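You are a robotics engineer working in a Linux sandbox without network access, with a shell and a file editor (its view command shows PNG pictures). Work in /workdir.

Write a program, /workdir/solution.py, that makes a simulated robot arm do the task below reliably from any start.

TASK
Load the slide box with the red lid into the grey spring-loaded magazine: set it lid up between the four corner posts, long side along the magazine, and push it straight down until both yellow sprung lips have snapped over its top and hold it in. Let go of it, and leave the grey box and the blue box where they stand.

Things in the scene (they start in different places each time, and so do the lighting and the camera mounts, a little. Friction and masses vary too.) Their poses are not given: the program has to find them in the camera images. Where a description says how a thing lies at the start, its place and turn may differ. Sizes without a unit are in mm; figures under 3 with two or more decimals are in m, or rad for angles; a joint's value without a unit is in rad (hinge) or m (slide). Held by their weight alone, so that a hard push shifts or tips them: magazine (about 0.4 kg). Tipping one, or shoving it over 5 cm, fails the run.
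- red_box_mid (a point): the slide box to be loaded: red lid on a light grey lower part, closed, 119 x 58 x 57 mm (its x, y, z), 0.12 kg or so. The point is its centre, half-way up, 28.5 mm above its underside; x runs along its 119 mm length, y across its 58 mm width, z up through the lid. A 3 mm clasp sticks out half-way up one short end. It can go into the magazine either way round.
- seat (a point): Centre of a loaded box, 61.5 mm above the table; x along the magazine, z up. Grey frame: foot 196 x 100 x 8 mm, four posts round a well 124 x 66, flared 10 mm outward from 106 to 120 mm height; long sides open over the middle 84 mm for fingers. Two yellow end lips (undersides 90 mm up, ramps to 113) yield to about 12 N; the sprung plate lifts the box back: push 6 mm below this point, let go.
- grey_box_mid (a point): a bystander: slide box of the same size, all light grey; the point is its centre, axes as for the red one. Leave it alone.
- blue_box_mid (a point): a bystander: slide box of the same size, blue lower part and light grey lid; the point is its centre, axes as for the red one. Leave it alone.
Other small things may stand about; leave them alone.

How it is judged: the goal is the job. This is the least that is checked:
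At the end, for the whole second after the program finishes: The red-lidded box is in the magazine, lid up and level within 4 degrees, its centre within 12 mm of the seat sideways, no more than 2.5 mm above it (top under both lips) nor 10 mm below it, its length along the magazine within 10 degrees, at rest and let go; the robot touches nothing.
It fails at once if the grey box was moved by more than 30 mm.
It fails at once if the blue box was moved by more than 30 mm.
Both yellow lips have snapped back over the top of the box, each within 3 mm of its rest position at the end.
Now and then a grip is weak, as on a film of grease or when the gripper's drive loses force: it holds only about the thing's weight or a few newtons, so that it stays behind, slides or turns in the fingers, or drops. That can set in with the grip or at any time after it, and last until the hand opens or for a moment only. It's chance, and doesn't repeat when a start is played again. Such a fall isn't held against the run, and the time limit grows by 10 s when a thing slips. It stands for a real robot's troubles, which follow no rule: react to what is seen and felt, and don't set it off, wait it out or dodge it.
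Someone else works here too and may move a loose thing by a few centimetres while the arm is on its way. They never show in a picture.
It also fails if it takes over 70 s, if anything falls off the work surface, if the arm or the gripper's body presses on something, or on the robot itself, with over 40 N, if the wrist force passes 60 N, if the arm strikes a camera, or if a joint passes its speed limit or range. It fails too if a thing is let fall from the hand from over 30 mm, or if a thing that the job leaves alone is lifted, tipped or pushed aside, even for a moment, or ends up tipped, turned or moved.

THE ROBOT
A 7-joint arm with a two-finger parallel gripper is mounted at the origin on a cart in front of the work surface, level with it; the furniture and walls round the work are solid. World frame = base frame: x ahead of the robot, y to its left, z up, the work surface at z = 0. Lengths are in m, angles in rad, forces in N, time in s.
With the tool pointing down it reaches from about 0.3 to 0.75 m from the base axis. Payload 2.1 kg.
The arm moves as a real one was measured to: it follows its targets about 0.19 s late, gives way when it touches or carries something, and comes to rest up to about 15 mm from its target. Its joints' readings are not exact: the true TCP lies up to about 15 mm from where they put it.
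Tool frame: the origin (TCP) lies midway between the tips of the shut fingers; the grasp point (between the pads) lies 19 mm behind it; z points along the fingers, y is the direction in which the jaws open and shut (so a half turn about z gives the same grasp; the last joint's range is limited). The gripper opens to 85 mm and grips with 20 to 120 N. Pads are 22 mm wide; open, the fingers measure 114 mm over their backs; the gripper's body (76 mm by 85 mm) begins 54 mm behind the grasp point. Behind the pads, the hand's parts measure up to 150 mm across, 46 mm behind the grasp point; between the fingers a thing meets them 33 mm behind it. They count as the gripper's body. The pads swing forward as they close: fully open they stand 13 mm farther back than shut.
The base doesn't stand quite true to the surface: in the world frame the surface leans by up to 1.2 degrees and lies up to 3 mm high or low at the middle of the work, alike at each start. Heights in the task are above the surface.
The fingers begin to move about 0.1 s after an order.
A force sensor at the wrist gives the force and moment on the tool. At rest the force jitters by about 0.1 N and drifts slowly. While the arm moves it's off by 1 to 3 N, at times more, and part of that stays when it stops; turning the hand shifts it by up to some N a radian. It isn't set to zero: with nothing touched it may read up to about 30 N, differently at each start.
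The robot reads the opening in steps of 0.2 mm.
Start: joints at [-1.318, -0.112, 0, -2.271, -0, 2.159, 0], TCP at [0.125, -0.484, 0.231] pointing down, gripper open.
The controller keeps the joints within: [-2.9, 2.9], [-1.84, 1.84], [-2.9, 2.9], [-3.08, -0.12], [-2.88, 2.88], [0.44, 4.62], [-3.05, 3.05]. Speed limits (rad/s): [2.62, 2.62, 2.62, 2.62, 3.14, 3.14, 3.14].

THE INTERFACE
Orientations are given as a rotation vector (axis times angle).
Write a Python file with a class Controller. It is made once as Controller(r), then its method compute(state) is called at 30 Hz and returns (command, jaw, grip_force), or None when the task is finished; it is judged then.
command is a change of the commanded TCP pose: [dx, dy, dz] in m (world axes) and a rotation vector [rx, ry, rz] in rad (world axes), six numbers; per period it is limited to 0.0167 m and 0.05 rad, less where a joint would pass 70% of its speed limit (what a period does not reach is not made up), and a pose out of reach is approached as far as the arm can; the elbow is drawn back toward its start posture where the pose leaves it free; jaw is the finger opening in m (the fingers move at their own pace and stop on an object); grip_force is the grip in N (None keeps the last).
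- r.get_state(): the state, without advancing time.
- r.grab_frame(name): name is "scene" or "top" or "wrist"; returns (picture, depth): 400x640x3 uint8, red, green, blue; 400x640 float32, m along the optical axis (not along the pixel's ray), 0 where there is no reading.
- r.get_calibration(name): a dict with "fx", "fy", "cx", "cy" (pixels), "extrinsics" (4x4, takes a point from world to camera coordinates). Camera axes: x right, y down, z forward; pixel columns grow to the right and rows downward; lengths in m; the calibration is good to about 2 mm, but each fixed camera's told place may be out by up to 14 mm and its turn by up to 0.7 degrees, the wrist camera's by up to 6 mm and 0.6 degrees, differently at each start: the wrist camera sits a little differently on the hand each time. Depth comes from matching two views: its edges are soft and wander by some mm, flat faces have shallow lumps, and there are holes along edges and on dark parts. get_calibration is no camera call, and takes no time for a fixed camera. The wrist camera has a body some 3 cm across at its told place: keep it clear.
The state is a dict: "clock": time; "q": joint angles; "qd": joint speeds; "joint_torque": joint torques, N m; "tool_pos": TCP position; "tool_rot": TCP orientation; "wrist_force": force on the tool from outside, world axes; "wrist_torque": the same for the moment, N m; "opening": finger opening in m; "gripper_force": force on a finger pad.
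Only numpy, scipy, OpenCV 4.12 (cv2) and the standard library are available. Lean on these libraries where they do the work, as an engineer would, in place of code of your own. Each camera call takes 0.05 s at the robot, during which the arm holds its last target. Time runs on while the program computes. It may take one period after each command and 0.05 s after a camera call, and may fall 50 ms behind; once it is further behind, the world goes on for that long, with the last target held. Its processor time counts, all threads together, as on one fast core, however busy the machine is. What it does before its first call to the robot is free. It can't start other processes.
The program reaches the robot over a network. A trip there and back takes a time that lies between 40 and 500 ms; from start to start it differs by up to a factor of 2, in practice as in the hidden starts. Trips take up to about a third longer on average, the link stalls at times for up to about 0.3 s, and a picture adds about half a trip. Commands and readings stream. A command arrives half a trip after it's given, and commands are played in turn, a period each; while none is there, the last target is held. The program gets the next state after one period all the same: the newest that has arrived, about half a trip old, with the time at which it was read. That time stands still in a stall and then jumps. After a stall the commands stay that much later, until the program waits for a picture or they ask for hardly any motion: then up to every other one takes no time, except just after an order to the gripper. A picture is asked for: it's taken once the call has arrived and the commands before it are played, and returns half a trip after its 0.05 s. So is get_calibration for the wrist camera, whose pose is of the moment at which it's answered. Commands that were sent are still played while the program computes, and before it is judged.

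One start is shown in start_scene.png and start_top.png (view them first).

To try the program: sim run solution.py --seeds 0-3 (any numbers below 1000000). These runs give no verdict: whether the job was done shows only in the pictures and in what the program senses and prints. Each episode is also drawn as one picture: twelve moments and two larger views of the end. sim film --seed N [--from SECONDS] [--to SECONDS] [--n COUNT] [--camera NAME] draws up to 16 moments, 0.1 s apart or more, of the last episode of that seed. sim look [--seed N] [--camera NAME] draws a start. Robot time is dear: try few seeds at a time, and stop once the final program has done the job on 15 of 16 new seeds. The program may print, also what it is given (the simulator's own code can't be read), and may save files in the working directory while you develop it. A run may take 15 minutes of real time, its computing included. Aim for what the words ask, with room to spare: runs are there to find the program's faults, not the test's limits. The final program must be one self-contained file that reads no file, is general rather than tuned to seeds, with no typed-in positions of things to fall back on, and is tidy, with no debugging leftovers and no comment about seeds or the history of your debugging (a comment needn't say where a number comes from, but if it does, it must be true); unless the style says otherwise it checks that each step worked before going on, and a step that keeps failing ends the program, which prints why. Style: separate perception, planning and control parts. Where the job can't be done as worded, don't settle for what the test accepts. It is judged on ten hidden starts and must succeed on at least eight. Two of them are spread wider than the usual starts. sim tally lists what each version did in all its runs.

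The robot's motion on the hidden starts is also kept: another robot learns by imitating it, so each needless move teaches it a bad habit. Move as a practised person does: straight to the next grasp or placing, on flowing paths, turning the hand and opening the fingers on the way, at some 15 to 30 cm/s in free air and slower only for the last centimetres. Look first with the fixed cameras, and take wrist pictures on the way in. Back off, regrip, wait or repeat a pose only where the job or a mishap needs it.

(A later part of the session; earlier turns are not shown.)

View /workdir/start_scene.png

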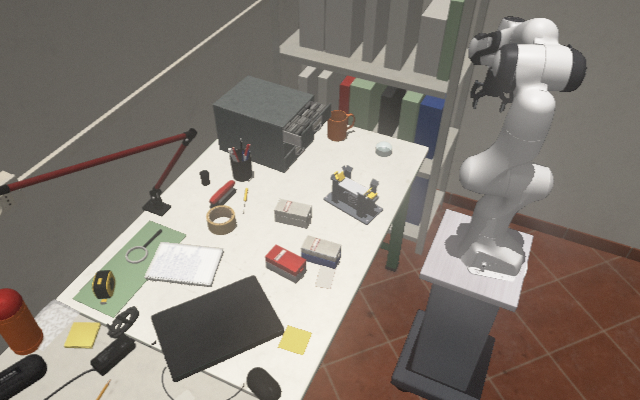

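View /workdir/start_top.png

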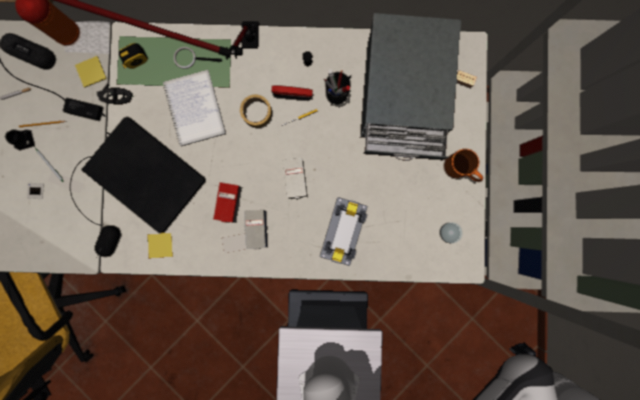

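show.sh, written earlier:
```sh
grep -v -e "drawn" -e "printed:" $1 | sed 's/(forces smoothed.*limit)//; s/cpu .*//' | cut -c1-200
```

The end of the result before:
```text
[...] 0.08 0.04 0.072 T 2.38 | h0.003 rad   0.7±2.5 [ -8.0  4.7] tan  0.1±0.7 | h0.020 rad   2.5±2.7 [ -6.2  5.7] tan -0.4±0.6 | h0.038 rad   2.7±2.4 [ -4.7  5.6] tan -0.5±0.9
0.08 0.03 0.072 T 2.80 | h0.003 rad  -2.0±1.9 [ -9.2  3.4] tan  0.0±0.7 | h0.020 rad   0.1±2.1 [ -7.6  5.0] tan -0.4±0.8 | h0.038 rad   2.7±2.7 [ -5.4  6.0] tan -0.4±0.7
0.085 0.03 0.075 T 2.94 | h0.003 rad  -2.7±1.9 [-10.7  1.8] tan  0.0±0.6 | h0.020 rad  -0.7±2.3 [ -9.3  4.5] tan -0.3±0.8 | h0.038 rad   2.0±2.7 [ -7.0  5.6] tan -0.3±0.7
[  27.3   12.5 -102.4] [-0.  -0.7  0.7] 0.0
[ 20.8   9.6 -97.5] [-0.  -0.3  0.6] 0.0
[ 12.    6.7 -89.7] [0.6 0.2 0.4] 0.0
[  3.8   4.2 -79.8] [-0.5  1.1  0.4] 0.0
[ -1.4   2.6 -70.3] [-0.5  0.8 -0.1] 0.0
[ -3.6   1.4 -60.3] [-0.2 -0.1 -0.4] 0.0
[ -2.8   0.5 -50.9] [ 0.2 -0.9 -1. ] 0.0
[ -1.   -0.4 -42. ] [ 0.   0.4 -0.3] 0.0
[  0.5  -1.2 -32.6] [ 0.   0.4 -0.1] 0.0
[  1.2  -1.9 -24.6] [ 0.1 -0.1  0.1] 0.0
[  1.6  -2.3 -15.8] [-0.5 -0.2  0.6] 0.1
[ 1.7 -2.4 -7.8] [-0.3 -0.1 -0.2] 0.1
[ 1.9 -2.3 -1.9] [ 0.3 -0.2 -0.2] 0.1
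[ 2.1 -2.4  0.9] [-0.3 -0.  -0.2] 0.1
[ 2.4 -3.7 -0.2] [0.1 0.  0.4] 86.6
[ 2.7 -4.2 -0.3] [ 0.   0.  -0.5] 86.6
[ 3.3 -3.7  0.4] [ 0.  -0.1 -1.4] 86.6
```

```bash
cd /workdir && cat -n solution.py | sed -n 1,520p
```

```bash
cd /workdir && cat -n solution.py | sed -n '520,$p'; cat ed.py off4.py wrap.py show.sh
```

```text
     1	"""Load the red-lidded slide box into the spring-loaded magazine.
     2	
     3	The top camera gives the rough layout and a map of obstacles. One wrist picture above the
     4	box fixes the grasp, one above the magazine shows the held box and the magazine together,
     5	one at the end of the push shows the lid's depth, and a last one shows whether the lips have
     6	snapped over the lid. A box that slips is found again, rolled lid up if need be, and retaken.
     7	
     8	Lengths are in m. A frame is a 4x4 matrix. A pose of the hand is the vector
     9	[x, y, z, tilt about x, tilt about y, yaw], with the yaw not wrapped.
    10	"""
    11	from collections import deque
    12	from itertools import product
    13	
    14	import cv2
    15	import numpy as np
    16	from scipy import ndimage
    17	from scipy.interpolate import BSpline
    18	from scipy.optimize import least_squares
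    19	from scipy.signal import windows
    20	from scipy.spatial.transform import Rotation
    21	
    22	PERIOD = 1 / 30
    23	UP = np.array([0.0, 0.0, 1.0])
    24	
    25	BOX_LENGTH, BOX_WIDTH, BOX_HEIGHT = 0.119, 0.058, 0.057
    26	POST_HEIGHT = 0.120
    27	SEATED_LID = 0.090          # height of the lid under the lips
    28	OVERTRAVEL = 0.006          # how far the box is pushed below its seat
    29	LIP_SPACING = 0.140         # between the middles of the two yellow parts
    30	
    31	FULL_OPENING = 0.085
    32	GRIP_FORCE = 60.0
    33	GRASP_DEPTH = 0.036         # of the TCP below the lid
    34	SHALLOW_DEPTH = 0.026       # the same, to clear a low neighbour or to roll a toppled box over
    35	REACH = 0.84                # nothing farther from the base is part of the job
    36	
    37	
    38	class Mishap(Exception):
    39	    """A step did not work; the hand is empty and the job can be tried again."""
    40	
    41	
    42	class GiveUp(Exception):
    43	    """The job cannot be finished."""
    44	
    45	
    46	# ------------------------------------------------------------------------------ geometry
    47	
    48	def frame(origin=(0, 0, 0), rotation=np.eye(3)):
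    49	    matrix = np.eye(4)
    50	    matrix[:3, :3], matrix[:3, 3] = rotation, origin
    51	    return matrix
    52	
    53	
    54	def flat_frame(x, y, yaw, z=0.0):
    55	    return frame((x, y, z), Rotation.from_euler("z", yaw).as_matrix())
    56	
    57	
    58	def rolled(angle):
    59	    return frame(rotation=Rotation.from_euler("x", angle).as_matrix())
    60	
    61	
    62	def apply(matrix, points):
    63	    return points @ matrix[:3, :3].T + matrix[:3, 3]
    64	
    65	
    66	def heading(matrix):
    67	    return np.arctan2(matrix[1, 0], matrix[0, 0])
    68	
    69	
    70	def tilt_to(normal):
    71	    """The smallest rotation that takes the vertical to the normal."""
    72	    axis = np.cross(UP, normal)
    73	    sine = np.linalg.norm(axis)
    74	    return Rotation.from_rotvec(axis * np.arctan2(sine, normal[2]) / max(sine, 1e-12))
    75	
    76	
    77	def nearest_turn(yaw, near, period=np.pi):
    78	    return yaw + period * np.round((near - yaw) / period)
    79	
    80	
    81	def facing(matrix, yaw):
    82	    """The frame or its half turn about z, whichever heads more like the yaw."""
    83	    return matrix if np.cos(heading(matrix) - yaw) >= 0 else matrix @ flat_frame(0, 0, np.pi)
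    84	
    85	
    86	def pose_rotation(pose):
    87	    tilt = Rotation.from_rotvec(pose[..., 3:] * [1, 1, 0])
    88	    return tilt * Rotation.from_rotvec(pose[..., 3:] * UP) * Rotation.from_rotvec([np.pi, 0, 0])
    89	
    90	
    91	def pose_frame(pose):
    92	    return frame(pose[:3], pose_rotation(pose).as_matrix())
    93	
    94	
    95	def frame_pose(matrix, near_yaw):
    96	    tilt = tilt_to(-matrix[:3, 2])
    97	    yaw = heading(tilt.inv().as_matrix() @ matrix[:3, :3])
    98	    return np.r_[matrix[:3, 3], tilt.as_rotvec()[:2], nearest_turn(yaw, near_yaw, 2 * np.pi)]
    99	
   100	
   101	def tool_frame(state):
   102	    return frame(state["tool_pos"], Rotation.from_rotvec(state["tool_rot"]).as_matrix())
   103	
   104	
   105	def hand_over(matrix, height):
   106	    """The frame of a hand that points down at the given frame from the given height."""
   107	    return matrix @ frame(UP * height) @ rolled(np.pi)
   108	
   109	
   110	def moved(pose, shift):
   111	    return pose + np.r_[shift, 0, 0, 0]
   112	
   113	
   114	# ---------------------------------------------------------------------------- perception
   115	
   116	def thin(points, count):
   117	    return points[::max(1, len(points) // count)]
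   118	
   119	
   120	def fit_plane(points, tolerance):
   121	    """A point on the dominant plane and its upward normal."""
   122	    points = thin(points, 1500)
   123	    a, b, c = points[np.random.default_rng(0).integers(len(points), size=(3, 80))]
   124	    normals = np.cross(b - a, c - a)
   125	    areas = np.linalg.norm(normals, axis=1)
   126	    gaps = np.abs(points @ normals.T - np.sum(a * normals, axis=1))
   127	    inliers = gaps < tolerance * areas
   128	    inliers = inliers[:, np.argmax(inliers.sum(axis=0))]
   129	    for _ in range(3):
   130	        centre = points[inliers].mean(axis=0)
   131	        normal = np.linalg.eigh(np.cov(points[inliers].T))[1][:, 0]
   132	        inliers = np.abs((points - centre) @ normal) < tolerance
   133	    return centre, normal if normal[2] > 0 else -normal
   134	
   135	
   136	def clusters(points, gap, least):
   137	    """Index arrays of the groups of points that lie more than the gap apart in plan."""
   138	    if len(points) < least:
   139	        return []
   140	    cells = tuple(((points[:, :2] - points[:, :2].min(axis=0)) / gap).astype(int).T)
   141	    grid = np.zeros((cells[0].max() + 1, cells[1].max() + 1), bool)
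   142	    grid[cells] = True
   143	    labels = ndimage.label(grid, np.ones((3, 3)))[0][cells]
   144	    return [np.flatnonzero(labels == k) for k in np.flatnonzero(np.bincount(labels) >= least)]
   145	
   146	
   147	class View:
   148	    """A picture as coloured points in the frame of the work surface (z is the height)."""
   149	
   150	    def __init__(self, picture, depth, lens, camera, noise):
   151	        self.noise = noise
   152	        rows, columns = np.indices(depth.shape, np.float32)
   153	        known = depth > 0
   154	        kernel = np.ones((3, 3), np.uint8)
   155	        step = cv2.dilate(depth, kernel) - cv2.erode(np.where(known, depth, np.float32(9)), kernel)
   156	        known &= step < 3 * noise + 8 * depth / lens["fx"]      # drops the smear along edges
   157	        rays = np.c_[(columns[known] - lens["cx"]) / lens["fx"],
   158	                     (rows[known] - lens["cy"]) / lens["fy"], np.ones(known.sum())]
   159	        self.in_camera = rays * depth[known][:, None]
   160	        self.rows = rows[known] / len(depth)                    # 0 at the top, 1 at the bottom
   161	
   162	        sample = apply(camera, thin(self.in_camera, 6000))
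   163	        low = sample[(np.abs(sample[:, 2]) < 0.04) & (sample[:, 0] > 0.25)]
   164	        if len(low) < 100:
   165	            raise GiveUp("the work surface is not in the picture")
   166	        centre, normal = fit_plane(low, noise)
   167	        surface = frame(centre, tilt_to(normal).as_matrix()) @ frame(-centre * [1, 1, 0])
   168	        self.camera = np.linalg.inv(surface) @ camera
   169	        self.points = apply(self.camera, self.in_camera)
   170	
   171	        hue, saturation, value = cv2.cvtColor(picture, cv2.COLOR_RGB2HSV)[known].T
   172	        self.red = ((hue < 7) | (hue > 170)) & (saturation > 110) & (value > 35)
   173	        self.yellow = (hue > 17) & (hue < 36) & (saturation > 100) & (value > 50)
   174	
   175	
   176	class WristView(View):
   177	    """A view that also knows where the hand was, as seen and as the joints read it."""
   178	
   179	    def __init__(self, picture, depth, lens, tool, mount):
   180	        super().__init__(picture, depth, lens, tool @ mount, noise=0.0018)
   181	        self.tool = tool
   182	        self.hand = self.camera @ np.linalg.inv(mount)
   183	
   184	    def pose_for(self, goal, near_yaw):
   185	        """The arm's pose that brings the hand to a frame of this view.
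   186	
   187	        Joint errors tilt the hand more than they tilt its travel, so the step is not rotated.
   188	        """
   189	        rotation = self.tool[:3, :3] @ self.hand[:3, :3].T @ goal[:3, :3]
   190	        return frame_pose(frame(self.tool[:3, 3] + goal[:3, 3] - self.hand[:3, 3], rotation),
   191	                          near_yaw)
   192	
   193	
   194	def red_face(view, group):
   195	    """The largest flat face in a group of red points: its frame, length and width, or None.
   196	
   197	    The frame's z axis faces the camera. If the face is shorter than the box, one end is taken
   198	    to be beyond the top of the picture or else hidden by the hand at the bottom.
   199	    """
   200	    centre, normal = fit_plane(view.points[group], view.noise)
   201	    normal *= np.sign(normal @ (view.camera[:3, 3] - centre))
   202	    plane = frame(centre, tilt_to(normal).as_matrix())
   203	    local = apply(np.linalg.inv(plane), view.points[group])
   204	    on_face = np.abs(local[:, 2]) < 1.5 * view.noise
   205	    _, size, angle = cv2.minAreaRect(local[on_face, :2].astype(np.float32))
   206	    picture_down = np.arctan2(*(view.camera[:3, 1] @ plane[:3, :2])[::-1])
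   207	    yaw = nearest_turn(np.radians(angle) + (np.pi / 2 if size[0] < size[1] else 0), picture_down,
   208	                       np.pi if max(size) > BOX_WIDTH + 0.012 else np.pi / 2)
   209	    local = apply(flat_frame(0, 0, -yaw), local[on_face])
   210	    low, high = np.percentile(local[:, :2], [0.3, 99.7], axis=0)
   211	    (length, width), (x, y) = high - low, (low + high) / 2
   212	    if length < BOX_LENGTH - 3 * view.noise:
   213	        rows = view.rows[group][on_face]
   214	        if rows.min() > 0.01:
   215	            x = low[0] + BOX_LENGTH / 2
   216	        elif rows.max() < 0.85:
   217	            x = high[0] - BOX_LENGTH / 2
   218	        else:
   219	            return None
   220	    return plane @ flat_frame(0, 0, yaw) @ frame((x, y, 0)), length, width
   221	
   222	
   223	def lid_from_rim(view, rim, width):
   224	    """The lid's frame from its long rim, which the grey lower part adjoins on one side."""
   225	    x, y, z = apply(np.linalg.inv(rim), view.points).T
   226	    flush = (np.abs(x) < 0.05) & (np.abs(z) < 1.5 * view.noise)
   227	    on_rim = np.sum(flush & (np.abs(y) < width / 2))
   228	    for side in (-1, 1):
   229	        if np.sum(flush & (np.abs(side * y + width / 2 + 0.017) < 0.014)) > 0.5 * on_rim:
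   230	            return rim @ frame((0, side * width / 2, -BOX_WIDTH / 2)) @ rolled(-side * np.pi / 2)
   231	    return None
   232	
   233	
   234	def red_groups(view, least):
   235	    """Index arrays of the red things on or just above the work surface."""
   236	    x, y, z = view.points.T
   237	    red = np.flatnonzero(view.red & (z > 0.003) & (z < 0.4) & (np.hypot(x, y) < REACH))
   238	    return [red[group] for group in clusters(view.points[red], 0.012, least)]
   239	
   240	
   241	def find_lid(view, least_length=0.08):
   242	    """The frame of the middle of the red lid's top, however the box lies, or None."""
   243	    faces = [face for face in (red_face(view, group) for group in red_groups(view, 150))
   244	             if face and least_length < face[1] < BOX_LENGTH + 0.015]
   245	    if not faces:
   246	        return None
   247	    face, _, width = min(faces, key=lambda found: abs(found[2] - BOX_WIDTH))
   248	    if abs(width - BOX_WIDTH) < 0.007 + 2 * view.noise:
   249	        return face
   250	    return lid_from_rim(view, face, width) if 0.012 < width < BOX_HEIGHT / 2 + 0.005 else None
   251	
   252	
   253	def top_face(lid):
   254	    """The box's uppermost long face. If that is a side, its y axis points to the lid."""
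   255	    centre = lid @ frame(-UP * BOX_HEIGHT / 2)
   256	    face = max((centre @ rolled(k * np.pi / 2) @ frame(UP * BOX_HEIGHT / 2) for k in range(4)),
   257	               key=lambda option: option[2, 2])
   258	    return face @ flat_frame(0, 0, np.pi) if face[:3, 1] @ lid[:3, 2] < -0.5 else face
   259	
   260	
   261	def find_red(view):
   262	    """Where the largest red thing lies, even if it is only partly seen, or None."""
   263	    groups = red_groups(view, 60)
   264	    return view.points[max(groups, key=len), :2].mean(axis=0) if groups else None
   265	
   266	
   267	def sits_well(view, lid):
   268	    """Whether the held box is central, deep and straight enough to be pushed home."""
   269	    hand = np.linalg.inv(lid) @ view.hand
   270	    body = apply(hand, np.array([0, 0, -0.073]))
   271	    return abs(body[0]) < 0.018 and hand[2, 3] < -0.016 and hand[2, 2] < -0.985
   272	
   273	
   274	def highest_corner(lid):
   275	    return lid[2, 3] + np.abs(lid[2, :2]) @ [BOX_LENGTH / 2, BOX_WIDTH / 2]
   276	
   277	
   278	def in_well(lid, magazine):
   279	    """Whether the box stands lid up between the four posts, sunk past the lips' ramps."""
   280	    offset = np.linalg.inv(magazine) @ lid
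   281	    return (np.linalg.norm(offset[:2, 3]) < 0.02 and offset[2, 2] > 0.9
   282	            and offset[2, 3] < SEATED_LID + BOX_HEIGHT + 0.005)
   283	
   284	
   285	def find_lips(view):
   286	    """The magazine's rough frame from its two yellow lips, or None."""
   287	    points = view.points[view.yellow & (np.abs(view.points[:, 2] - 0.1) < 0.025)]
   288	    points = points[np.hypot(*points[:, :2].T) < REACH]
   289	    spots = [points[group, :2].mean(axis=0) for group in clusters(points, 0.01, 12)]
   290	    pairs = [(abs(np.linalg.norm(a - b) - LIP_SPACING), a, b) for a, b in product(spots, spots)]
   291	    misfit, a, b = min(pairs, key=lambda pair: pair[0], default=(1, None, None))
   292	    return flat_frame(*(a + b) / 2, np.arctan2(*(a - b)[::-1])) if misfit < 0.022 else None
   293	
   294	
   295	class MagazineModel:
   296	    """The distance to the magazine's upper parts, as a grid over one of its quarters."""
   297	
   298	    CELL = 0.0005
   299	    LOW, HIGH = np.array([0, 0, 0.080]), np.array([0.110, 0.060, 0.126])
   300	    # Outlines in mm, each swept along the remaining axis: (that axis, its span, outline).
   301	    PARTS = [
   302	        (1, (0, 25), [(0, 86), (58, 86)]),                                      # plate
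   303	        (1, (0, 14), [(50.3, 90), (50.3, 92), (62, 113), (64, 114), (64, 92.5), (83, 92.5),
   304	                      (83, 102), (88, 102), (88, 88), (93, 88), (93, 80)]),     # lip
   305	        (1, (23.5, 39), [(62, 80), (62, 106), (72, 120), (73, 120.5), (75, 118)]),  # end flare
   306	        (0, (42, 68), [(33, 80), (33, 106), (43, 120), (44, 120.5), (46, 118)]),    # side flare
   307	    ]
   308	
   309	    def __init__(self):
   310	        empty = np.ones(np.round((self.HIGH - self.LOW) / self.CELL).astype(int) + 1, bool)
   311	        for axis, span, outline in self.PARTS:
   312	            line = np.vstack([np.linspace(a, b, 300) for a, b in zip(outline, outline[1:])])
   313	            for offset in np.arange(span[0], span[1] + 0.1, 0.5):
   314	                points = np.insert(line, axis, offset, axis=1) / 1000
   315	                empty[tuple(np.round((points - self.LOW) / self.CELL).astype(int).T)] = False
   316	        self.grid = (ndimage.distance_transform_edt(empty) * self.CELL).astype(np.float32)
   317	
   318	    def distance(self, points, places, order):
   319	        """Distances of the points from the model at each place (x, y, yaw)."""
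   320	        x, y, yaw = places.T[:, :, None]
   321	        dx, dy = points[:, 0] - x, points[:, 1] - y
   322	        cos, sin = np.cos(yaw), np.sin(yaw)
   323	        local = np.broadcast_arrays(np.abs(cos * dx + sin * dy), np.abs(cos * dy - sin * dx),
   324	                                    points[:, 2] - self.LOW[2])
   325	        return ndimage.map_coordinates(self.grid, np.divide(local, self.CELL), order=order,
   326	                                       mode="nearest")
   327	
   328	    def locate(self, view, guess, reach):
   329	        """The magazine's frame, sought within reach of the guess, or None."""
   330	        start = np.r_[guess[:2, 3], heading(guess)]
   331	        points = view.points[~view.red & (np.abs(view.points[:, 2] - 0.103) < 0.02)]
   332	        points = points[np.all(np.abs(apply(np.linalg.inv(guess), points)[:, :2])
   333	                               < self.HIGH[:2] + reach, axis=1)]
   334	        if len(points) < 800:
   335	            return None
   336	        shifts = np.arange(-reach, reach + 1e-6, 0.005)
   337	        places = start + list(product(shifts, shifts, np.radians([-14, -7, 0, 7, 14])))
   338	        misfit = np.minimum(self.distance(thin(points, 110), places, 0), 0.006).mean(axis=1)
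   339	        points = thin(points, 1500)
   340	        fits = [least_squares(lambda place: self.distance(points, place[None], 1)[0], place,
   341	                              loss="cauchy", f_scale=0.001, x_scale=[0.001, 0.001, 0.02],
   342	                              ftol=1e-4, max_nfev=25)
   343	                for place in places[np.argsort(misfit)[:2]]]
   344	        fit = min(fits, key=lambda result: result.cost)
   345	        magazine = flat_frame(*fit.x)
   346	        _, y, z = apply(np.linalg.inv(magazine), points[fit.fun < 0.0015]).T
   347	        on_lip = (np.abs(y) < 0.014) & (z > 0.095)
   348	        on_posts = [(side * y > 0.022) & (z > 0.104) for side in (-1, 1)]
   349	        if min(part.sum() for part in [on_lip, *on_posts]) < 30:
   350	            return None
   351	        return magazine
   352	
   353	
   354	# Where the open fingertips' near edges appear, in the tool frame, if the camera sits as told.
   355	FINGER_MARK = np.array([-0.012, 0.0, -0.018])
   356	
   357	
   358	def camera_shift(view, mount):
   359	    """How far the wrist camera sits from its told place, as the open fingers show it."""
   360	    x, y, z = apply(mount, view.in_camera[view.in_camera[:, 2] < 0.16]).T
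   361	    near_tips = (np.abs(x) < 0.025) & (np.abs(y) < 0.07) & (z > -0.036) & (z < 0.002)
   362	    seen = []
   363	    for side in (-1, 1):
   364	        finger = near_tips & (side * y > 0.02)
   365	        if finger.sum() < 400:
   366	            return np.zeros(3)
   367	        face = np.percentile(side * y[finger], 25)
   368	        edge = finger & (side * y > face + 0.002) & (side * y < face + 0.007)
   369	        if edge.sum() < 50:
   370	            return np.zeros(3)
   371	        seen.append([np.median(x[edge]), side * face, np.percentile(z[edge], 97)])
   372	    return FINGER_MARK - np.mean(seen, axis=0)
   373	
   374	
   375	def lips_hold(view, magazine, lid):
   376	    """Whether the lid lies under both lips, and both have sprung back over it."""
   377	    x, _, z = apply(np.linalg.inv(magazine), view.points[view.yellow]).T
   378	    over_lid = (z > SEATED_LID + 0.004) & (z < POST_HEIGHT) & (np.abs(x) < 0.056)
   379	    return (highest_corner(lid) < SEATED_LID + 0.003
   380	            and all(np.sum(over_lid & (side * x > 0.04)) > 30 for side in (-1, 1)))
   381	
   382	
   383	class Perception:
   384	    """Takes the pictures and keeps the wrist camera's calibration."""
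   385	
   386	    def __init__(self, robot):
   387	        self.model = MagazineModel()
   388	        self.robot = robot
   389	        self.lens = robot.get_calibration("wrist")
   390	        self.mount = np.linalg.inv(self.lens["extrinsics"] @ tool_frame(robot.get_state()))
   391	        self.mount_checked = False
   392	
   393	    def from_above(self):
   394	        lens = self.robot.get_calibration("top")
   395	        return View(*self.robot.grab_frame("top"), lens, np.linalg.inv(lens["extrinsics"]), 0.005)
   396	
   397	    def from_wrist(self):
   398	        """A view from the resting hand. The first one also corrects the camera's place."""
   399	        picture, depth = self.robot.grab_frame("wrist")
   400	        view = WristView(picture, depth, self.lens, tool_frame(self.robot.get_state()), self.mount)
   401	        if not self.mount_checked:
   402	            self.mount[:3, 3] += np.clip(camera_shift(view, self.mount), -0.007, 0.007)
   403	            view.hand = view.camera @ np.linalg.inv(self.mount)
   404	            self.mount_checked = True
   405	        return view
   406	
   407	
   408	# ------------------------------------------------------------------------------ planning
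   409	
   410	# Spheres round the hand and the held box, in the tool frame: x, y, z, radius.
   411	FINGERS = np.array([[0, side * y, z, radius] for side in (-1, 1)
   412	                    for y, z, radius in ((0.042, -0.021, 0.016), (0.052, -0.079, 0.024))])
   413	WRIST = np.array([[0, 0, -0.114, 0.044], [-0.071, 0.005, -0.145, 0.025],
   414	                  [0, 0, -0.215, 0.055], [0.04, 0.04, -0.210, 0.035]])
   415	FOREARM = np.array([[0, 0, -0.30, 0.10]])
   416	HELD_BOX = np.array([[x, y, BOX_HEIGHT - GRASP_DEPTH - 0.02, 0.02]
   417	                     for x, y in product((-0.044, 0, 0.044), (-0.014, 0.014))])
   418	HAND = np.vstack([FINGERS, WRIST])
   419	HAND_WITH_BOX = np.vstack([HAND, HELD_BOX])
   420	
   421	FREE_SPEED, NEAR_SPEED, PUSH_SPEED = 0.26, 0.09, 0.075
   422	TURN_SPEEDS = np.array([0.55, 0.55, 1.1])       # of the two tilts and the yaw
   423	
   424	
   425	def timed(poses, speeds, blend=0.4):
   426	    """One pose per period along a polyline, with its corners, start and end rounded."""
   427	    poses = np.asarray(poses)
   428	    steps = np.diff(poses, axis=0)
   429	    durations = np.maximum(np.linalg.norm(steps[:, :3], axis=1) / speeds,
   430	                           np.linalg.norm(steps[:, 3:] / TURN_SPEEDS, axis=1))
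   431	    times = np.r_[0, np.cumsum(durations + 1e-9)]
   432	    window = windows.hann(2 * int(blend / PERIOD / 2) + 3)[1:-1]
   433	    half = len(window) // 2
   434	    ticks = np.arange(1 - half, np.ceil(times[-1] / PERIOD) + half + 1) * PERIOD
   435	    samples = np.column_stack([np.interp(ticks, times, axis) for axis in poses.T])
   436	    return ndimage.convolve1d(samples, window / window.sum(), axis=0, mode="nearest")
   437	
   438	
   439	class Planner:
   440	    """Chooses short, smooth paths that keep clear of what the top camera saw."""
   441	
   442	    CELL, LAYER = 0.005, 0.02
   443	    SHAPE, LAYERS = (220, 320), 22
   444	    SIDE_MARGIN, TOP_MARGIN = 0.04, 0.02
   445	
   446	    def __init__(self, view, lid):
   447	        self.corner = np.array([0.0, -0.8])                 # of the map
   448	        points = view.points[view.points[:, 0] > 0.25]      # leaves out the robot itself
   449	        on_box = np.all(np.abs(apply(np.linalg.inv(lid), points)[:, :2])
   450	                        < [BOX_LENGTH / 2 + 0.012, BOX_WIDTH / 2 + 0.012], axis=1)
   451	        cells = ((points[:, :2] - self.corner) / self.CELL).astype(int)
   452	        inside = np.all((cells >= 0) & (cells < self.SHAPE), axis=1)
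   453	        heights = np.full(self.SHAPE, -1.0)
   454	        np.maximum.at(heights, tuple(cells[inside].T), np.where(on_box, 0, points[:, 2])[inside])
   455	        self.room = np.array([self.distances(heights < (k + 0.6) * self.LAYER)
   456	                              for k in range(self.LAYERS)])
   457	        bare = ndimage.binary_closing(heights > -0.012, iterations=3) & (heights < 0.012)
   458	        self.bare_room = self.distances(bare)
   459	
   460	    def distances(self, free):
   461	        return np.minimum(cv2.distanceTransform(np.uint8(free), cv2.DIST_L2, 5) * self.CELL, 0.2)
   462	
   463	    def cells(self, points):
   464	        return list(np.moveaxis((points[..., :2] - self.corner) / self.CELL - 0.5, -1, 0))
   465	
   466	    def crowding(self, poses, body):
   467	        """For each pose, by how much the body comes nearer to things than it should."""
   468	        poses, radius = np.atleast_2d(poses), body[:, 3]
   469	        centres = poses[:, None, :3] + body[:, :3] @ pose_rotation(poses).inv().as_matrix()
   470	        layer = (centres[..., 2] - radius - self.TOP_MARGIN) / self.LAYER - 0.6
   471	        room = ndimage.map_coordinates(self.room, [layer, *self.cells(centres)], order=1,
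   472	                                       mode="nearest")
   473	        return np.maximum(self.SIDE_MARGIN - (room - radius).min(axis=1), 0)
   474	
   475	    @staticmethod
   476	    def wrist_angle(pose):
   477	        """The last joint's angle, near enough, with the hand pointing down."""
   478	        return np.arctan2(pose[1], pose[0]) - pose[5]
   479	
   480	    def turns(self, pose):
   481	        """The half turns of a pose that the last joint can reach."""
   482	        options = [pose + np.r_[0, 0, 0, 0, 0, k * np.pi] for k in range(-3, 4)]
   483	        return [option for option in options if abs(self.wrist_angle(option)) < 2.6]
   484	
   485	    def choose_turns(self, start, lid, magazine, turn_cost=0.6):
   486	        """The hand's yaws for taking the box and for loading it."""
   487	        def cost(pair):
   488	            angles = [self.wrist_angle(pose) for pose in (start, *pair)]
   489	            return (np.abs(np.diff(angles)) @ [turn_cost, 1.0] + 0.5 * abs(angles[2])
   490	                    + 150 * self.crowding(pair, WRIST).sum())
   491	        grasp = frame_pose(hand_over(lid, -GRASP_DEPTH), 0)
   492	        loaded = frame_pose(hand_over(magazine, SEATED_LID - GRASP_DEPTH), 0)
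   493	        grasp, loaded = min(product(self.turns(grasp), self.turns(loaded)), key=cost)
   494	        return grasp[5], loaded[5]
   495	
   496	    def viewpoint(self, pose, body):
   497	        """The pose, raised as far as it takes to be clear of tall neighbours."""
   498	        options = np.array([moved(pose, UP * rise) for rise in np.arange(0, 0.101, 0.02)])
   499	        return options[np.argmin(options[:, 2] + 10 * self.crowding(options, body))]
   500	
   501	    def transit(self, start, goal, body, lift=0.0):
   502	        """A flowing path that first rises by the lift and ends going gently down."""
   503	        span = goal - start
   504	        lift = np.clip(span[2], 0, lift)
   505	        sideways = np.cross(UP, span[:3]) / max(np.linalg.norm(span[:2]), 0.25)
   506	        settle = min(0.03, 0.15 * np.linalg.norm(span[:2]))
   507	        along = np.linspace(0, 1, 60)
   508	        best = None
   509	        for bow, arch in product((0, -0.04, 0.04, -0.08, 0.08, -0.14, 0.14), (0, 0.03, 0.07, 0.12)):
   510	            first, last = moved(start, UP * lift), moved(goal, UP * settle)
   511	            middle = [moved(first + share * (last - first), bow * sideways + UP * arch)
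   512	                      for share in (0.25, 0.75)]
   513	            corners = [start, moved(start, UP * lift * 0.6), first, *middle, last, goal]
   514	            corners = np.array(corners if lift else corners[2:])
   515	            knots = np.r_[0, 0, np.linspace(0, 1, len(corners) - 1), 1, 1]
   516	            poses = BSpline(knots, corners, 2)(along)
   517	            steps = np.linalg.norm(np.diff(poses[:, :3], axis=0), axis=1)
   518	            trouble = (self.crowding(poses, body)
   519	                       + np.maximum(0.38 - np.hypot(poses[:, 0], poses[:, 1]), 0))[1:]
   520	            cost = steps @ (1 + 150 * trouble)
```

```text
   520	            cost = steps @ (1 + 150 * trouble)
   521	            if best is None or cost < best[0]:
   522	                best = cost, poses
   523	        poses = best[1]
   524	        to_go = np.linalg.norm(poses[1:, :3] - goal[:3], axis=1)
   525	        return timed(poses, np.interp(to_go, [0, 0.06], [0.12, FREE_SPEED]), blend=0.5)
   526	
   527	    def box_viewpoint(self, lid, yaw, height):
   528	        """From where to look at a box that lies about there."""
   529	        return self.viewpoint(np.r_[lid[:2, 3], lid[2, 3] + height, 0, 0, yaw], HAND)
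   530	
   531	    def magazine_viewpoint(self, magazine, yaw, rise, ahead):
   532	        """From where the camera sees the magazine's near end past the held box."""
   533	        x, y, _ = apply(facing(magazine, yaw), np.array([0.013 + ahead, 0, 0]))
   534	        height = POST_HEIGHT + 0.052 + BOX_HEIGHT - GRASP_DEPTH + rise
   535	        return self.viewpoint(np.r_[x, y, height, 0, 0, nearest_turn(heading(magazine), yaw)],
   536	                              HAND_WITH_BOX)
   537	
   538	    @staticmethod
   539	    def grip(view, face, depths, preferred):
   540	        """A grip that misses the neighbours, or None if the box is hemmed in.
   541	
   542	        Returns how far behind the face's middle it lies, its depth and the opening for it.
   543	        """
   544	        x, y, z = apply(np.linalg.inv(face), view.points[view.in_camera[:, 2] > 0.16][::3]).T
   545	        close_by = (np.hypot(x, y) < 0.11) & (z > -max(depths) - 0.003)
   546	        x, y, z = x[close_by], np.abs(y[close_by]), z[close_by]
   547	        options = []
   548	        for depth, behind in product(depths, (preferred, *np.arange(-0.042, 0.0421, 0.006))):
   549	            height = z + depth                              # above the TCP
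   550	            if np.sum((height > 0.068) & (np.hypot(x + behind, y) < 0.044)) > 8:
   551	                continue                                    # in the way of the gripper's body
   552	            beside = (y > BOX_WIDTH / 2 + 0.005) & (height > -0.003) & (np.abs(x + behind) < 0.018)
   553	            finger = np.interp(height[beside], [0.042, 0.061], [0.015, 0.035])      # thickness
   554	            gaps = np.sort(y[beside] - finger)
   555	            opening = min(2 * (gaps[8] - 0.005), FULL_OPENING) if len(gaps) > 8 else FULL_OPENING
   556	            if opening > BOX_WIDTH + 0.003:
   557	                cost = abs(behind - preferred) + 4 * max(0.070 - opening, 0) - depth
   558	                options.append((cost, behind, depth, max(opening, BOX_WIDTH + 0.007)))
   559	        return min(options)[1:] if options else None
   560	
   561	    def free_place(self, start, hand_on_face, roll):
   562	        """The nearest bare place to set the held box down, rolled onto an edge by the angle.
   563	
   564	        The last joint stays near its middle, so that a rolled hand leans sideways, where the
   565	        wrist is far from its limits. Returns the arm's pose and where the box's top will be.
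   566	        """
   567	        hand = rolled(roll) @ frame((0, BOX_WIDTH / 2, BOX_HEIGHT)) @ hand_on_face
   568	        rests = frame((0, -BOX_WIDTH / 2 if roll else BOX_WIDTH / 2, BOX_HEIGHT))
   569	        footprint = np.array(list(product((-0.04, 0, 0.04), (0.01, rests[1, 3]), (0,))))
   570	        radius, bearing = np.mgrid[0.42:0.67:0.02, -0.8:0.81:0.04].reshape(2, -1)
   571	        places = np.c_[radius * np.cos(bearing), radius * np.sin(bearing), 0 * radius]
   572	        options = []
   573	        for yaw in np.arange(24) * np.pi / 12:
   574	            edge = flat_frame(0, 0, yaw)
   575	            pose = frame_pose(edge @ hand, 0)
   576	            near = places[np.abs(bearing - pose[5]) < 0.6]
   577	            if len(near) == 0:
   578	                continue
   579	            poses = pose + np.pad(near, ((0, 0), (0, 3)))
   580	            bare = ndimage.map_coordinates(
   581	                self.bare_room, self.cells(near[:, None] + apply(edge, footprint)), order=1)
   582	            wrist = near + apply(edge @ hand, FOREARM[0, :3])
   583	            trouble = (self.crowding(poses, np.vstack([HAND, FOREARM]))
   584	                       + np.maximum(0.075 - bare.min(axis=1), 0)
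   585	                       + np.maximum(np.abs(np.hypot(*wrist[:, :2].T) - 0.54) - 0.13, 0))
   586	            cost = (np.linalg.norm(poses[:, :2] - start[:2], axis=1)
   587	                    + 0.08 * abs(pose[5] - start[5]) + 30 * trouble)
   588	            best = np.argmin(cost)
   589	            options.append((cost[best], poses[best], frame(near[best]) @ edge @ rests))
   590	        return min(options, key=lambda option: option[0])[1:]
   591	
   592	    @staticmethod
   593	    def descent(start, grasp):
   594	        """Lines up with the grasp on the way down and covers the rest along the hand's axis."""
   595	        back = -pose_frame(grasp)[:3, 2]
   596	        drop = (start - grasp)[:3] @ back
   597	        slow = min(GRASP_DEPTH + 0.035, drop)
   598	        stops = [moved(grasp, back * rise) for rise in (max(slow, 0.6 * drop), slow, 0)]
   599	        return timed([start, *stops], np.array([0.14, 0.16, NEAR_SPEED]))
   600	
   601	    @staticmethod
   602	    def insertion(start, end):
   603	        """Lines up well above the posts, slowest as the box passes the peaks of the lips."""
   604	        lined_up = min(0.144 + 0.3 * np.linalg.norm((start - end)[:2]), (start - end)[2])
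   605	        stops = [moved(end, UP * rise) for rise in (lined_up, 0.104, 0)]
   606	        return timed([start, *stops], np.array([0.12, 0.05, PUSH_SPEED]))
   607	
   608	
   609	# ------------------------------------------------------------------------------- control
   610	
   611	class Arm:
   612	    """Streams poses to the arm and trims away the error that its joints' friction leaves."""
   613	
   614	    TRIM_RATE = 1.8
   615	    TRIM_LIMIT = np.array([0.012, 0.012, 0.0, 0.035, 0.035, 0.035])
   616	    LAG_TICKS = 12
   617	
   618	    def __init__(self, state):
   619	        self.state = state
   620	        self.pose = frame_pose(tool_frame(state), 0.0)      # where the hand should be
   621	        self.sent = self.pose.copy()                        # what the arm has been told
   622	        self.trim = np.zeros(6)
   623	        self.jaw = FULL_OPENING
   624	        self.recent = deque([self.pose] * 40, maxlen=40)
   625	        self.upward_forces = deque([state["wrist_force"][2]], maxlen=5)
   626	        self.force_zero = self.upward_forces[0]
   627	        self.last_held = self.pose                          # where the pads last felt the box
   628	
   629	    def sense(self, state, after_pause=False):
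   630	        self.state = state
   631	        if after_pause:
   632	            self.upward_forces.clear()
   633	        self.upward_forces.append(state["wrist_force"][2])
   634	        if self.holding and state["gripper_force"] > 1:
   635	            self.last_held = self.measured
   636	
   637	    @property
   638	    def measured(self):
   639	        return frame_pose(tool_frame(self.state), self.pose[5])
   640	
   641	    @property
   642	    def holding(self):
   643	        return abs(self.state["opening"] - BOX_WIDTH) < 0.006
   644	
   645	    @property
   646	    def gripping_firmly(self):
   647	        return self.holding and self.state["gripper_force"] > GRIP_FORCE / 2
   648	
   649	    @property
   650	    def resistance(self):
   651	        """The lasting upward force on the hand since the last descent began."""
   652	        return np.median(self.upward_forces) - self.force_zero
   653	
   654	    def resync(self):
   655	        """At rest and unloaded, write off whatever motion the arm's limits have swallowed."""
   656	        error = self.measured - self.sent
   657	        if np.linalg.norm(error[:3]) > 0.022 or np.linalg.norm(error[3:]) > 0.07:
   658	            self.pose, self.sent, self.trim = self.measured, self.measured, np.zeros(6)
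   659	
   660	    def command(self, pose):
   661	        self.pose = pose
   662	        self.recent.append(pose)
   663	        step = pose + self.trim - self.sent
   664	        step /= max(1, np.linalg.norm(step[:3]) / 0.014, np.linalg.norm(step[3:]) / 0.045)
   665	        turn = pose_rotation(self.sent + step) * pose_rotation(self.sent).inv()
   666	        self.sent = self.sent + step
   667	        return np.r_[step[:3], turn.as_rotvec()]
   668	
   669	    def steer(self):
   670	        """Trim the error across the path, which does not depend on the link's delay."""
   671	        errors = np.array(self.recent)[:-self.LAG_TICKS] - self.measured
   672	        error = errors[np.argmin(np.linalg.norm(errors[:, :3], axis=1))]
   673	        self.trim = np.clip(self.trim + self.TRIM_RATE * PERIOD * error,
   674	                            -self.TRIM_LIMIT, self.TRIM_LIMIT)
   675	
   676	    def follow(self, path, stop=lambda: False, trimming=lambda: None):
   677	        """Play the path; returns False, after braking, if the stop condition came true."""
   678	        for pose in path:
   679	            if stop():
   680	                speed = self.recent[-1] - self.recent[-2]
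   681	                for share in (0.75, 0.5, 0.25):
   682	                    yield self.command(self.pose + share * speed)
   683	                return False
   684	            trimming()
   685	            yield self.command(pose)
   686	        return True
   687	
   688	    def travel(self, path, stop=lambda: False):
   689	        """Follow a path through free air, where the trim is not needed."""
   690	        def fade():
   691	            self.trim *= 0.95
   692	        return (yield from self.follow(path, stop, fade))
   693	
   694	    def descend(self, path, stop, steer_within=0.0, reaching_lead=0.0):
   695	        """Follow a path from rest down to a goal that must be met closely.
   696	
   697	        Friction holds the descending hand some mm toward the base (by reaching_lead more if it
   698	        first has to reach outward) and a little to the left. That is allowed for from the
   699	        start; feedback takes over within the given distance of the goal, once it has lined up.
   700	        """
   701	        goal = path[-1]
   702	        outward = goal[:2] / np.linalg.norm(goal[:2])
   703	        reaching = np.interp((goal - self.pose)[:2] @ outward, [-0.003, 0.006], [0, reaching_lead])
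   704	        lead = np.r_[outward * (0.004 + reaching) + outward[::-1] * [0.001, -0.001], 0, 0, 0, 0]
   705	
   706	        def trimming():
   707	            if np.linalg.norm((self.measured - goal)[:3]) < steer_within:
   708	                self.steer()
   709	            else:
   710	                self.trim += 0.2 * (lead - self.trim)
   711	        self.force_zero = self.upward_forces[-1]
   712	        return (yield from self.follow(path, stop, trimming))
   713	
   714	    def hold(self, seconds, until=lambda: False):
   715	        """Stay put; returns whether the condition came true in that time."""
   716	        for _ in range(round(seconds / PERIOD)):
   717	            if until():
   718	                return True
   719	            yield self.command(self.pose)
   720	        return False
   721	
   722	    def close(self):
   723	        """Returns whether the fingers have the box firmly."""
   724	        self.jaw = BOX_WIDTH - 0.012        # no farther, lest they shove a box that has slipped
   725	        yield from self.hold(1.5, lambda: self.gripping_firmly or self.resistance > 12)
   726	        return self.gripping_firmly
   727	
   728	    def release(self, opening):
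   729	        """Take the load off the arm while the fingers open, so that it does not spring down."""
   730	        relaxed = self.pose.copy()
   731	        if self.resistance > 4:
   732	            relaxed[2] = max(relaxed[2], self.measured[2] + 0.002)
   733	        path = timed([self.pose, relaxed], 0.15, blend=0.15)
   734	        yield from self.follow(path[:3])
   735	        self.jaw = opening
   736	        yield from self.follow(path[3:])
   737	        if not (yield from self.hold(3.0, lambda: self.state["opening"] > BOX_WIDTH + 0.004)):
   738	            raise GiveUp("the fingers do not open")
   739	
   740	
   741	# ---------------------------------------------------------------------------------- task
   742	
   743	class Controller:
   744	    """Runs the job as a coroutine that yields one command per period."""
   745	
   746	    ATTEMPTS = 6
   747	    CLOSE_LOOK, WIDE_LOOK = 0.068, 0.17     # heights of the TCP above the box
   748	    VANTAGES = ((0, 0), (0.04, 0.035), (0.04, -0.035), (0.1, 0))    # for the magazine: up, ahead
   749	    GIVE = 0.019                            # how far the arm yields to the magazine's springs
   750	    ROLL = np.radians(56)                   # far enough for the box to tip on by itself
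   751	
   752	    def __init__(self, robot):
   753	        self.eyes = Perception(robot)
   754	        self.robot = robot
   755	        self.arm = Arm(robot.get_state())
   756	        self.planner = None
   757	        self.magazine = None        # best guess at the magazine's frame
   758	        self.box = None             # best guess at the frame of the box's top
   759	        self.viewpoint = None       # from where the box is to be looked at next
   760	        self.grasp = None           # the pose and the opening with which the box was taken
   761	        self.job = self.run()
   762	
   763	    def compute(self, state):
   764	        self.arm.sense(state)
   765	        command = next(self.job, None)
   766	        return None if command is None else (command, self.arm.jaw, GRIP_FORCE)
   767	
   768	    def run(self):
   769	        try:
   770	            self.survey()
   771	            view, lid = yield from self.sight_box()
   772	            # The top camera errs much alike everywhere, but the box may also have been moved.
   773	            error = np.clip(0.6 * (lid - self.box)[:2, 3], -0.015, 0.015)
   774	            self.magazine[:2, 3] += error
   775	            self.planner.corner += error
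   776	            for _ in range(self.ATTEMPTS):
   777	                try:
   778	                    yield from self.handle(view, lid)
   779	                except Mishap as reason:
   780	                    print(f"Trying again: {reason}.")
   781	                view, lid = yield from self.sight_box()
   782	                self.sight_magazine(view)
   783	                if in_well(lid, self.magazine) and lips_hold(view, self.magazine, lid):
   784	                    print("Done: the box is seated and both lips are over its lid.")
   785	                    return
   786	            raise GiveUp(f"the box is not seated after {self.ATTEMPTS} attempts")
   787	        except GiveUp as reason:
   788	            print(f"Stopped: {reason}.")
   789	
   790	    # Looking
< truncated lines 272-293 >
...is not where it was expected."""
   813	        arm, planner = self.arm, self.planner
   814	        for search in range(4):
   815	            yield from arm.travel(planner.transit(arm.pose, self.viewpoint, HAND, lift=0.12))
   816	            view = yield from self.look()
   817	            lid = find_lid(view)
   818	            if lid is not None:
   819	                return view, lid
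   820	            red = find_red(view)
   821	            if red is None:
   822	                red = find_red(self.eyes.from_above())
   823	            if red is not None:
   824	                self.box = flat_frame(*red, 0, BOX_HEIGHT)
   825	            self.viewpoint = planner.box_viewpoint(self.box, arm.pose[5],
   826	                                                   self.WIDE_LOOK + 0.03 * search)
   827	        raise GiveUp("the red box cannot be found")
   828	
   829	    def sight_magazine(self, view):
   830	        magazine = self.eyes.model.locate(view, self.magazine, reach=0.06)
   831	        if magazine is not None:
   832	            self.magazine = magazine
   833	        return magazine is not None
   834	
   835	    def look_at_held_box(self, under_load=False):
   836	        view = yield from self.look(under_load)
   837	        self.check_grip()
   838	        lid = find_lid(view, least_length=0.04)
   839	        return view, None if lid is None else facing(lid, self.arm.pose[5])
   840	
   841	    # Handling
   842	
   843	    def handle(self, view, lid):
   844	        """Take the box as it lies and bring it as far toward its seat as that grip allows."""
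   845	        self.box = face = top_face(lid)
   846	        if face[2, 2] < 0.7:
   847	            raise GiveUp("the box stands on its end")
   848	        lid_up = face[:3, 2] @ lid[:3, 2] > 0.5
   849	        yaw, load_yaw = self.planner.choose_turns(self.arm.pose, face, self.magazine, turn_cost=3)
   850	        depths = (GRASP_DEPTH, SHALLOW_DEPTH) if lid_up else (SHALLOW_DEPTH,)
   851	        hand_on_face = yield from self.pick(view, face, yaw, depths)
   852	        if not lid_up:
   853	            yield from self.set_down(hand_on_face, self.ROLL)
   854	            raise Mishap("the box had toppled and has been rolled over")
   855	        if not in_well(lid, self.magazine):
   856	            if abs(hand_on_face[0, 3]) > 0.014:
   857	                yield from self.set_down(hand_on_face)
   858	                raise Mishap("the box was hemmed in and has been moved into the open")
   859	            yield from self.carry_and_insert(hand_on_face, load_yaw)
   860	        yield from self.press_home()
   861	        yield from self.arm.release(FULL_OPENING)
   862	        x, y, z, _, _, yaw = self.arm.pose
   863	        self.box = self.magazine @ frame(UP * SEATED_LID)
   864	        self.viewpoint = np.array([x, y, max(z + 0.09, SEATED_LID + 0.08), 0, 0, yaw])
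   865	
   866	    def pick(self, view, face, yaw, depths):
   867	        """Grip the box by its top face; returns the hand's frame in the frame of that face."""
   868	        arm, planner = self.arm, self.planner
   869	        self.viewpoint = planner.box_viewpoint(face, yaw, self.CLOSE_LOOK)
   870	        if abs(yaw - arm.pose[5]) > 0.7 or np.linalg.norm((face - view.hand)[:2, 3]) > 0.09:
   871	            raise Mishap("the box needs a closer look")
   872	        ahead = facing(face, yaw)
   873	        # A grip a little behind the middle lets the camera see down past the box's end.
   874	        preferred = np.clip(self.eyes.mount[0, 3] + BOX_LENGTH / 2 + 0.014, 0, 0.008)
   875	        grip = ((0, GRASP_DEPTH, FULL_OPENING) if in_well(face, self.magazine)
   876	                else planner.grip(view, ahead, depths, preferred))
   877	        if grip is None:
   878	            raise GiveUp("there is no room for the fingers beside the box")
   879	        behind, depth, opening = grip
   880	        hand = hand_over(ahead @ frame((-behind, 0, 0)), -depth)
   881	        self.grasp = view.pose_for(hand, yaw), opening
   882	        arm.jaw = opening
   883	        if not (yield from arm.descend(planner.descent(arm.pose, self.grasp[0]),
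   884	                                       lambda: arm.resistance > 8,
   885	                                       steer_within=0.055, reaching_lead=0.005)):
   886	            raise Mishap("the fingers met something on the way down")
   887	        yield from self.take_hold()
   888	        return np.linalg.inv(face) @ hand
   889	
   890	    def take_hold(self):
   891	        if not (yield from self.arm.close()):
   892	            yield from self.arm.release(self.grasp[1])
   893	            raise Mishap("the fingers did not get a firm grip")
   894	
   895	    def check_grip(self):
   896	        """If the box has left the fingers, prepare to look for it where it must lie."""
   897	        arm = self.arm
   898	        if arm.holding:
   899	            return
   900	        arm.jaw = FULL_OPENING
   901	        here = arm.last_held
   902	        stayed_behind = np.linalg.norm((here - self.grasp[0])[:3]) < 0.07
   903	        if not stayed_behind:
   904	            self.box = flat_frame(*here[:2], here[5], BOX_HEIGHT)
   905	            self.viewpoint = self.planner.box_viewpoint(self.box, here[5], self.WIDE_LOOK)
   906	        raise Mishap("the box slipped out of the fingers")
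   907	
   908	    def carry(self, goal):
   909	        """Carry the box to the goal. A grip that goes weak at lift-off is taken anew."""
   910	        arm = self.arm
   911	        grasp, opening = self.grasp
   912	        for regrips_left in (2, 1, 0):
   913	            def failing():
   914	                lifting_off = np.linalg.norm((arm.pose - grasp)[:3]) < 0.015
   915	                return not (arm.gripping_firmly if lifting_off and regrips_left else arm.holding)
   916	            arrived = yield from arm.travel(
   917	                self.planner.transit(arm.pose, goal, HAND_WITH_BOX, lift=0.095), failing)
   918	            self.check_grip()
   919	            if arrived:
   920	                return
   921	            print("The grip is weak: taking it anew.")
   922	            yield from arm.follow(timed([arm.pose, grasp], NEAR_SPEED, blend=0.2))
   923	            yield from arm.release(min(opening, BOX_WIDTH + 0.012))
   924	            yield from self.take_hold()
   925	
   926	    def carry_and_insert(self, hand_on_lid, yaw):
   927	        """Bring the box above the magazine, line it up by sight and push it in."""
   928	        misses = 0
   929	        for _ in range(4):
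   930	            rise, ahead = self.VANTAGES[misses]
   931	            yield from self.carry(self.planner.magazine_viewpoint(self.magazine, yaw, rise, ahead))
   932	            view, lid = yield from self.look_at_held_box()
   933	            if lid is None:
   934	                break
   935	            hand_on_lid = np.linalg.inv(lid) @ view.hand
   936	            if not sits_well(view, lid):
   937	                break
   938	            if not self.sight_magazine(view):
   939	                misses += 1
   940	            elif (yield from self.insert(self.seated_pose(view, lid, facing(self.magazine, yaw)))):
   941	                return
   942	            else:
   943	                print("The box caught on the magazine's rim: lining it up again.")
   944	                misses = 0
   945	        yield from self.set_down(hand_on_lid)
   946	        raise Mishap("the box could not be lined up with this grip and has been set down")
   947	
   948	    def seated_pose(self, view, lid, magazine):
   949	        """The arm's pose with the held box pushed home."""
   950	        home = magazine @ frame(UP * (SEATED_LID - OVERTRAVEL))
   951	        return view.pose_for(home @ np.linalg.inv(lid) @ view.hand, self.arm.pose[5])
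   952	
   953	    def insert(self, seated):
   954	        """Lower the box between the posts and push; returns False if it caught on the rim."""
   955	        arm = self.arm
   956	
   957	        def at_rim():
   958	            return arm.measured[2] - seated[2] > 0.072
   959	
   960	        def stop():
   961	            return (arm.resistance > 12 or not arm.holding) if at_rim() else self.must_ease_off()
   962	
   963	        arrived = yield from arm.descend(
   964	            self.planner.insertion(arm.pose, moved(seated, -UP * self.GIVE)), stop,
   965	            steer_within=0.1 + self.GIVE)
   966	        self.check_grip()
   967	        return arrived or not at_rim()
   968	
   969	    def must_ease_off(self):
   970	        """Pushing on with a weak grip would wedge the box between the knuckles."""
   971	        return self.arm.resistance > 24 or not self.arm.gripping_firmly
   972	
   973	    def press_home(self):
   974	        """Check that the lid is below the lips, and push on while it is not."""
   975	        arm = self.arm
   976	        for _ in range(3):
   977	            if self.must_ease_off():
   978	                return
   979	            view, lid = yield from self.look_at_held_box(under_load=True)
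   980	            if lid is None or highest_corner(lid) < SEATED_LID - 0.001:
   981	                return
   982	            end = self.seated_pose(view, lid, flat_frame(*lid[:2, 3], heading(lid)))
   983	            end[2] = min(end[2] - self.GIVE, arm.pose[2] - 0.006)
   984	            yield from arm.follow(timed([arm.pose, end], PUSH_SPEED), self.must_ease_off)
   985	
   986	    def set_down(self, hand_on_face, roll=0.0):
   987	        """Put the box on a bare patch; if rolled, on an edge from which it tips onward."""
   988	        arm, planner = self.arm, self.planner
   989	        place, box = planner.free_place(arm.pose, hand_on_face, roll)
   990	        yield from self.carry(moved(place, UP * 0.09))
   991	        yield from arm.hold(0.3)
   992	        path = timed([arm.pose, moved(place, UP * 0.025), moved(place, -UP * 0.008)],
   993	                     np.array([NEAR_SPEED, 0.03]))
   994	        yield from arm.descend(
   995	            path, lambda: arm.resistance > (5 if arm.measured[2] < place[2] + 0.02 else 10))
   996	        yield from arm.hold(0.3)
   997	        yield from arm.release(BOX_WIDTH + 0.010)
   998	        withdrawn = moved(arm.pose, -pose_frame(arm.pose)[:3, 2] * 0.06)
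   999	        yield from arm.travel(timed([arm.pose, withdrawn], NEAR_SPEED))
  1000	        arm.jaw = FULL_OPENING
  1001	        self.box = box
  1002	        yaw, _ = planner.choose_turns(arm.pose, box, self.magazine)
  1003	        self.viewpoint = planner.box_viewpoint(box, yaw, self.CLOSE_LOOK + 0.03)
class Ed:
    def __init__(s): s.s=open('solution.py').read()
    def rep(s,a,b):
        assert s.s.count(a)>=1,a
        s.s=s.s.replace(a,b)
    def between(s,a,b,new):
        i=s.s.index(a);j=s.s.index(b,i) if b else len(s.s);s.s=s.s[:i]+new+s.s[j:]
    def save(s): open('solution.py','w').write(s.s)
import pickle,glob,time
from solution import *
np.set_printoptions(precision=3,suppress=True,linewidth=200)
G=[];C=[]
for f in sorted(glob.glob('data/r_*.pkl')):
    if '1533' in f: continue
    D=pickle.load(open(f,'rb'));n,(im,d),a,b,i=D['pics'][0];c=D['cal']['top']
    v=View(im,d,c,np.linalg.inv(c['extrinsics']),.005);lid=find_lid(v);assert lid is not None and find_lips(v) is not None
    n,(im,d),a,b,i=D['pics'][1];w=WristView(im,d,D['cal']['wrist'],tool_frame(b),D['mount2']);l=facing(find_lid(w),heading(w.hand));t=time.process_time()
    g=Planner.grip(w,l,(.036,.026),.003);G.append((*g,time.process_time()-t))
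    if g!=(.003,.036,.085): print(f,g)
    # least height of the carried box's underside over the top-camera map, within 15 mm sideways
    if int(f[7:11])>2500 and D['goal'] is not None and len(D['pics'])==5:
        sh=(D['goal'][:2]-find_lips(v)[:2,3]);pts=v.points[(v.points[:,2]>.03)&(v.points[:,0]>.3)&(v.points[:,0]<.9)&(abs(v.points[:,1])<.45)].copy()
        pts=pts[~np.all(abs(apply(np.linalg.inv(lid),pts)[:,:2])<[.072,.042],axis=1)];pts[:,:2]+=sh;best=(9,0)
        for x in D['log'][D['pics'][1][4]:D['pics'][2][4]]:
            if x[0]['gripper_force']<1 or x[4][2]<.03: continue
            q=apply(np.linalg.inv(flat_frame(*x[4][:2],x[4][5])),pts);dz=np.maximum(x[4][2]-.021-q[:,2],0);dd=np.maximum(abs(q[:,:2])-[.06,.029],0)
            best=min(best,(np.sqrt((dd**2).sum(1)+dz**2).min(),x[4][2]))
        C.append(best[0])
print(np.array(G).max(0),len(G));print('carry clearance',np.array(C))

# ---- development wrapper
import pickle as _pk, os as _os, time as _time, traceback as _tb
np.set_printoptions(precision=4, suppress=True, linewidth=200)
_Base = Controller
class _Robot:
    def __init__(s, r): s.r = r; s.pics = []; s.cal = {}; s.n = 0
    def get_state(s): return s.r.get_state()
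    def get_calibration(s, n): s.cal[n] = s.r.get_calibration(n); return s.cal[n]
    def grab_frame(s, n):
        a = s.r.get_state(); f = s.r.grab_frame(n); s.pics.append((n, f, a, s.r.get_state(), s.n)); return f
class Controller(_Base):
    def __init__(s, r):
        s.rr = _Robot(r); s.log = []; s.cpu = []
        super().__init__(s.rr); s.mount0 = s.eyes.mount.copy()
    def compute(s, st):
        t = _time.process_time()
        try: c = super().compute(st)
        except Exception: print(_tb.format_exc()); c = None
        t = _time.process_time() - t
        if t > .03: s.cpu.append((round(st['clock'], 1), round(t, 3)))
        s.rr.n += 1
        s.log.append((s.arm.state, s.arm.pose.copy(), s.arm.sent.copy(), s.arm.jaw, s.arm.measured))
        if c is None:
            fn = 'data/r_%d.pkl' % _os.getpid(); print(fn, 'cpu', s.cpu)
            _pk.dump(dict(log=s.log, pics=s.rr.pics, cal=s.rr.cal, mount=s.mount0, mount2=s.eyes.mount, goal=getattr(s, 'goal', None)), open(fn, 'wb'))
        return c
    def seated_pose(s, view, lid, magazine):
        g = super().seated_pose(view, lid, magazine)
        if lid[2, 3] > .18: s.goal = g
        return g
    def look_at_held_box(s, under_load=False):
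        v, l = yield from super().look_at_held_box(under_load)
        if l is None: print('held: None')
        elif under_load: print('  bottom t %.1f lid %.4f top %.4f F %.1f' % (s.arm.state['clock'], l[2, 3], highest_corner(l), s.arm.resistance))
        else: h = np.linalg.inv(v.hand) @ l; print('  held t %.1f' % s.arm.state['clock'], h[:3, 3], 'pitch %.3f' % h[2, 0])
        return v, l
    def sight_box(s):
        v, l = yield from super().sight_box()
        print('  box t %.1f' % s.arm.state['clock'], l[:3, 3], 'n', l[:3, 2], 'top %.4f' % highest_corner(l), 'off', (l - s.box)[:2, 3])
        return v, l
    def sight_magazine(s, v):
        m = s.magazine; r = super().sight_magazine(v); print('  mag', r, (s.magazine - m)[:2, 3]); return r
    def take_hold(s):
        yield from super().take_hold(); print('  grasp err', s.arm.measured - s.grasp[0], 'open', s.grasp[1])
grep -v -e "drawn" -e "printed:" $1 | sed 's/(forces smoothed.*limit)//; s/cpu .*//' | cut -c1-200
```

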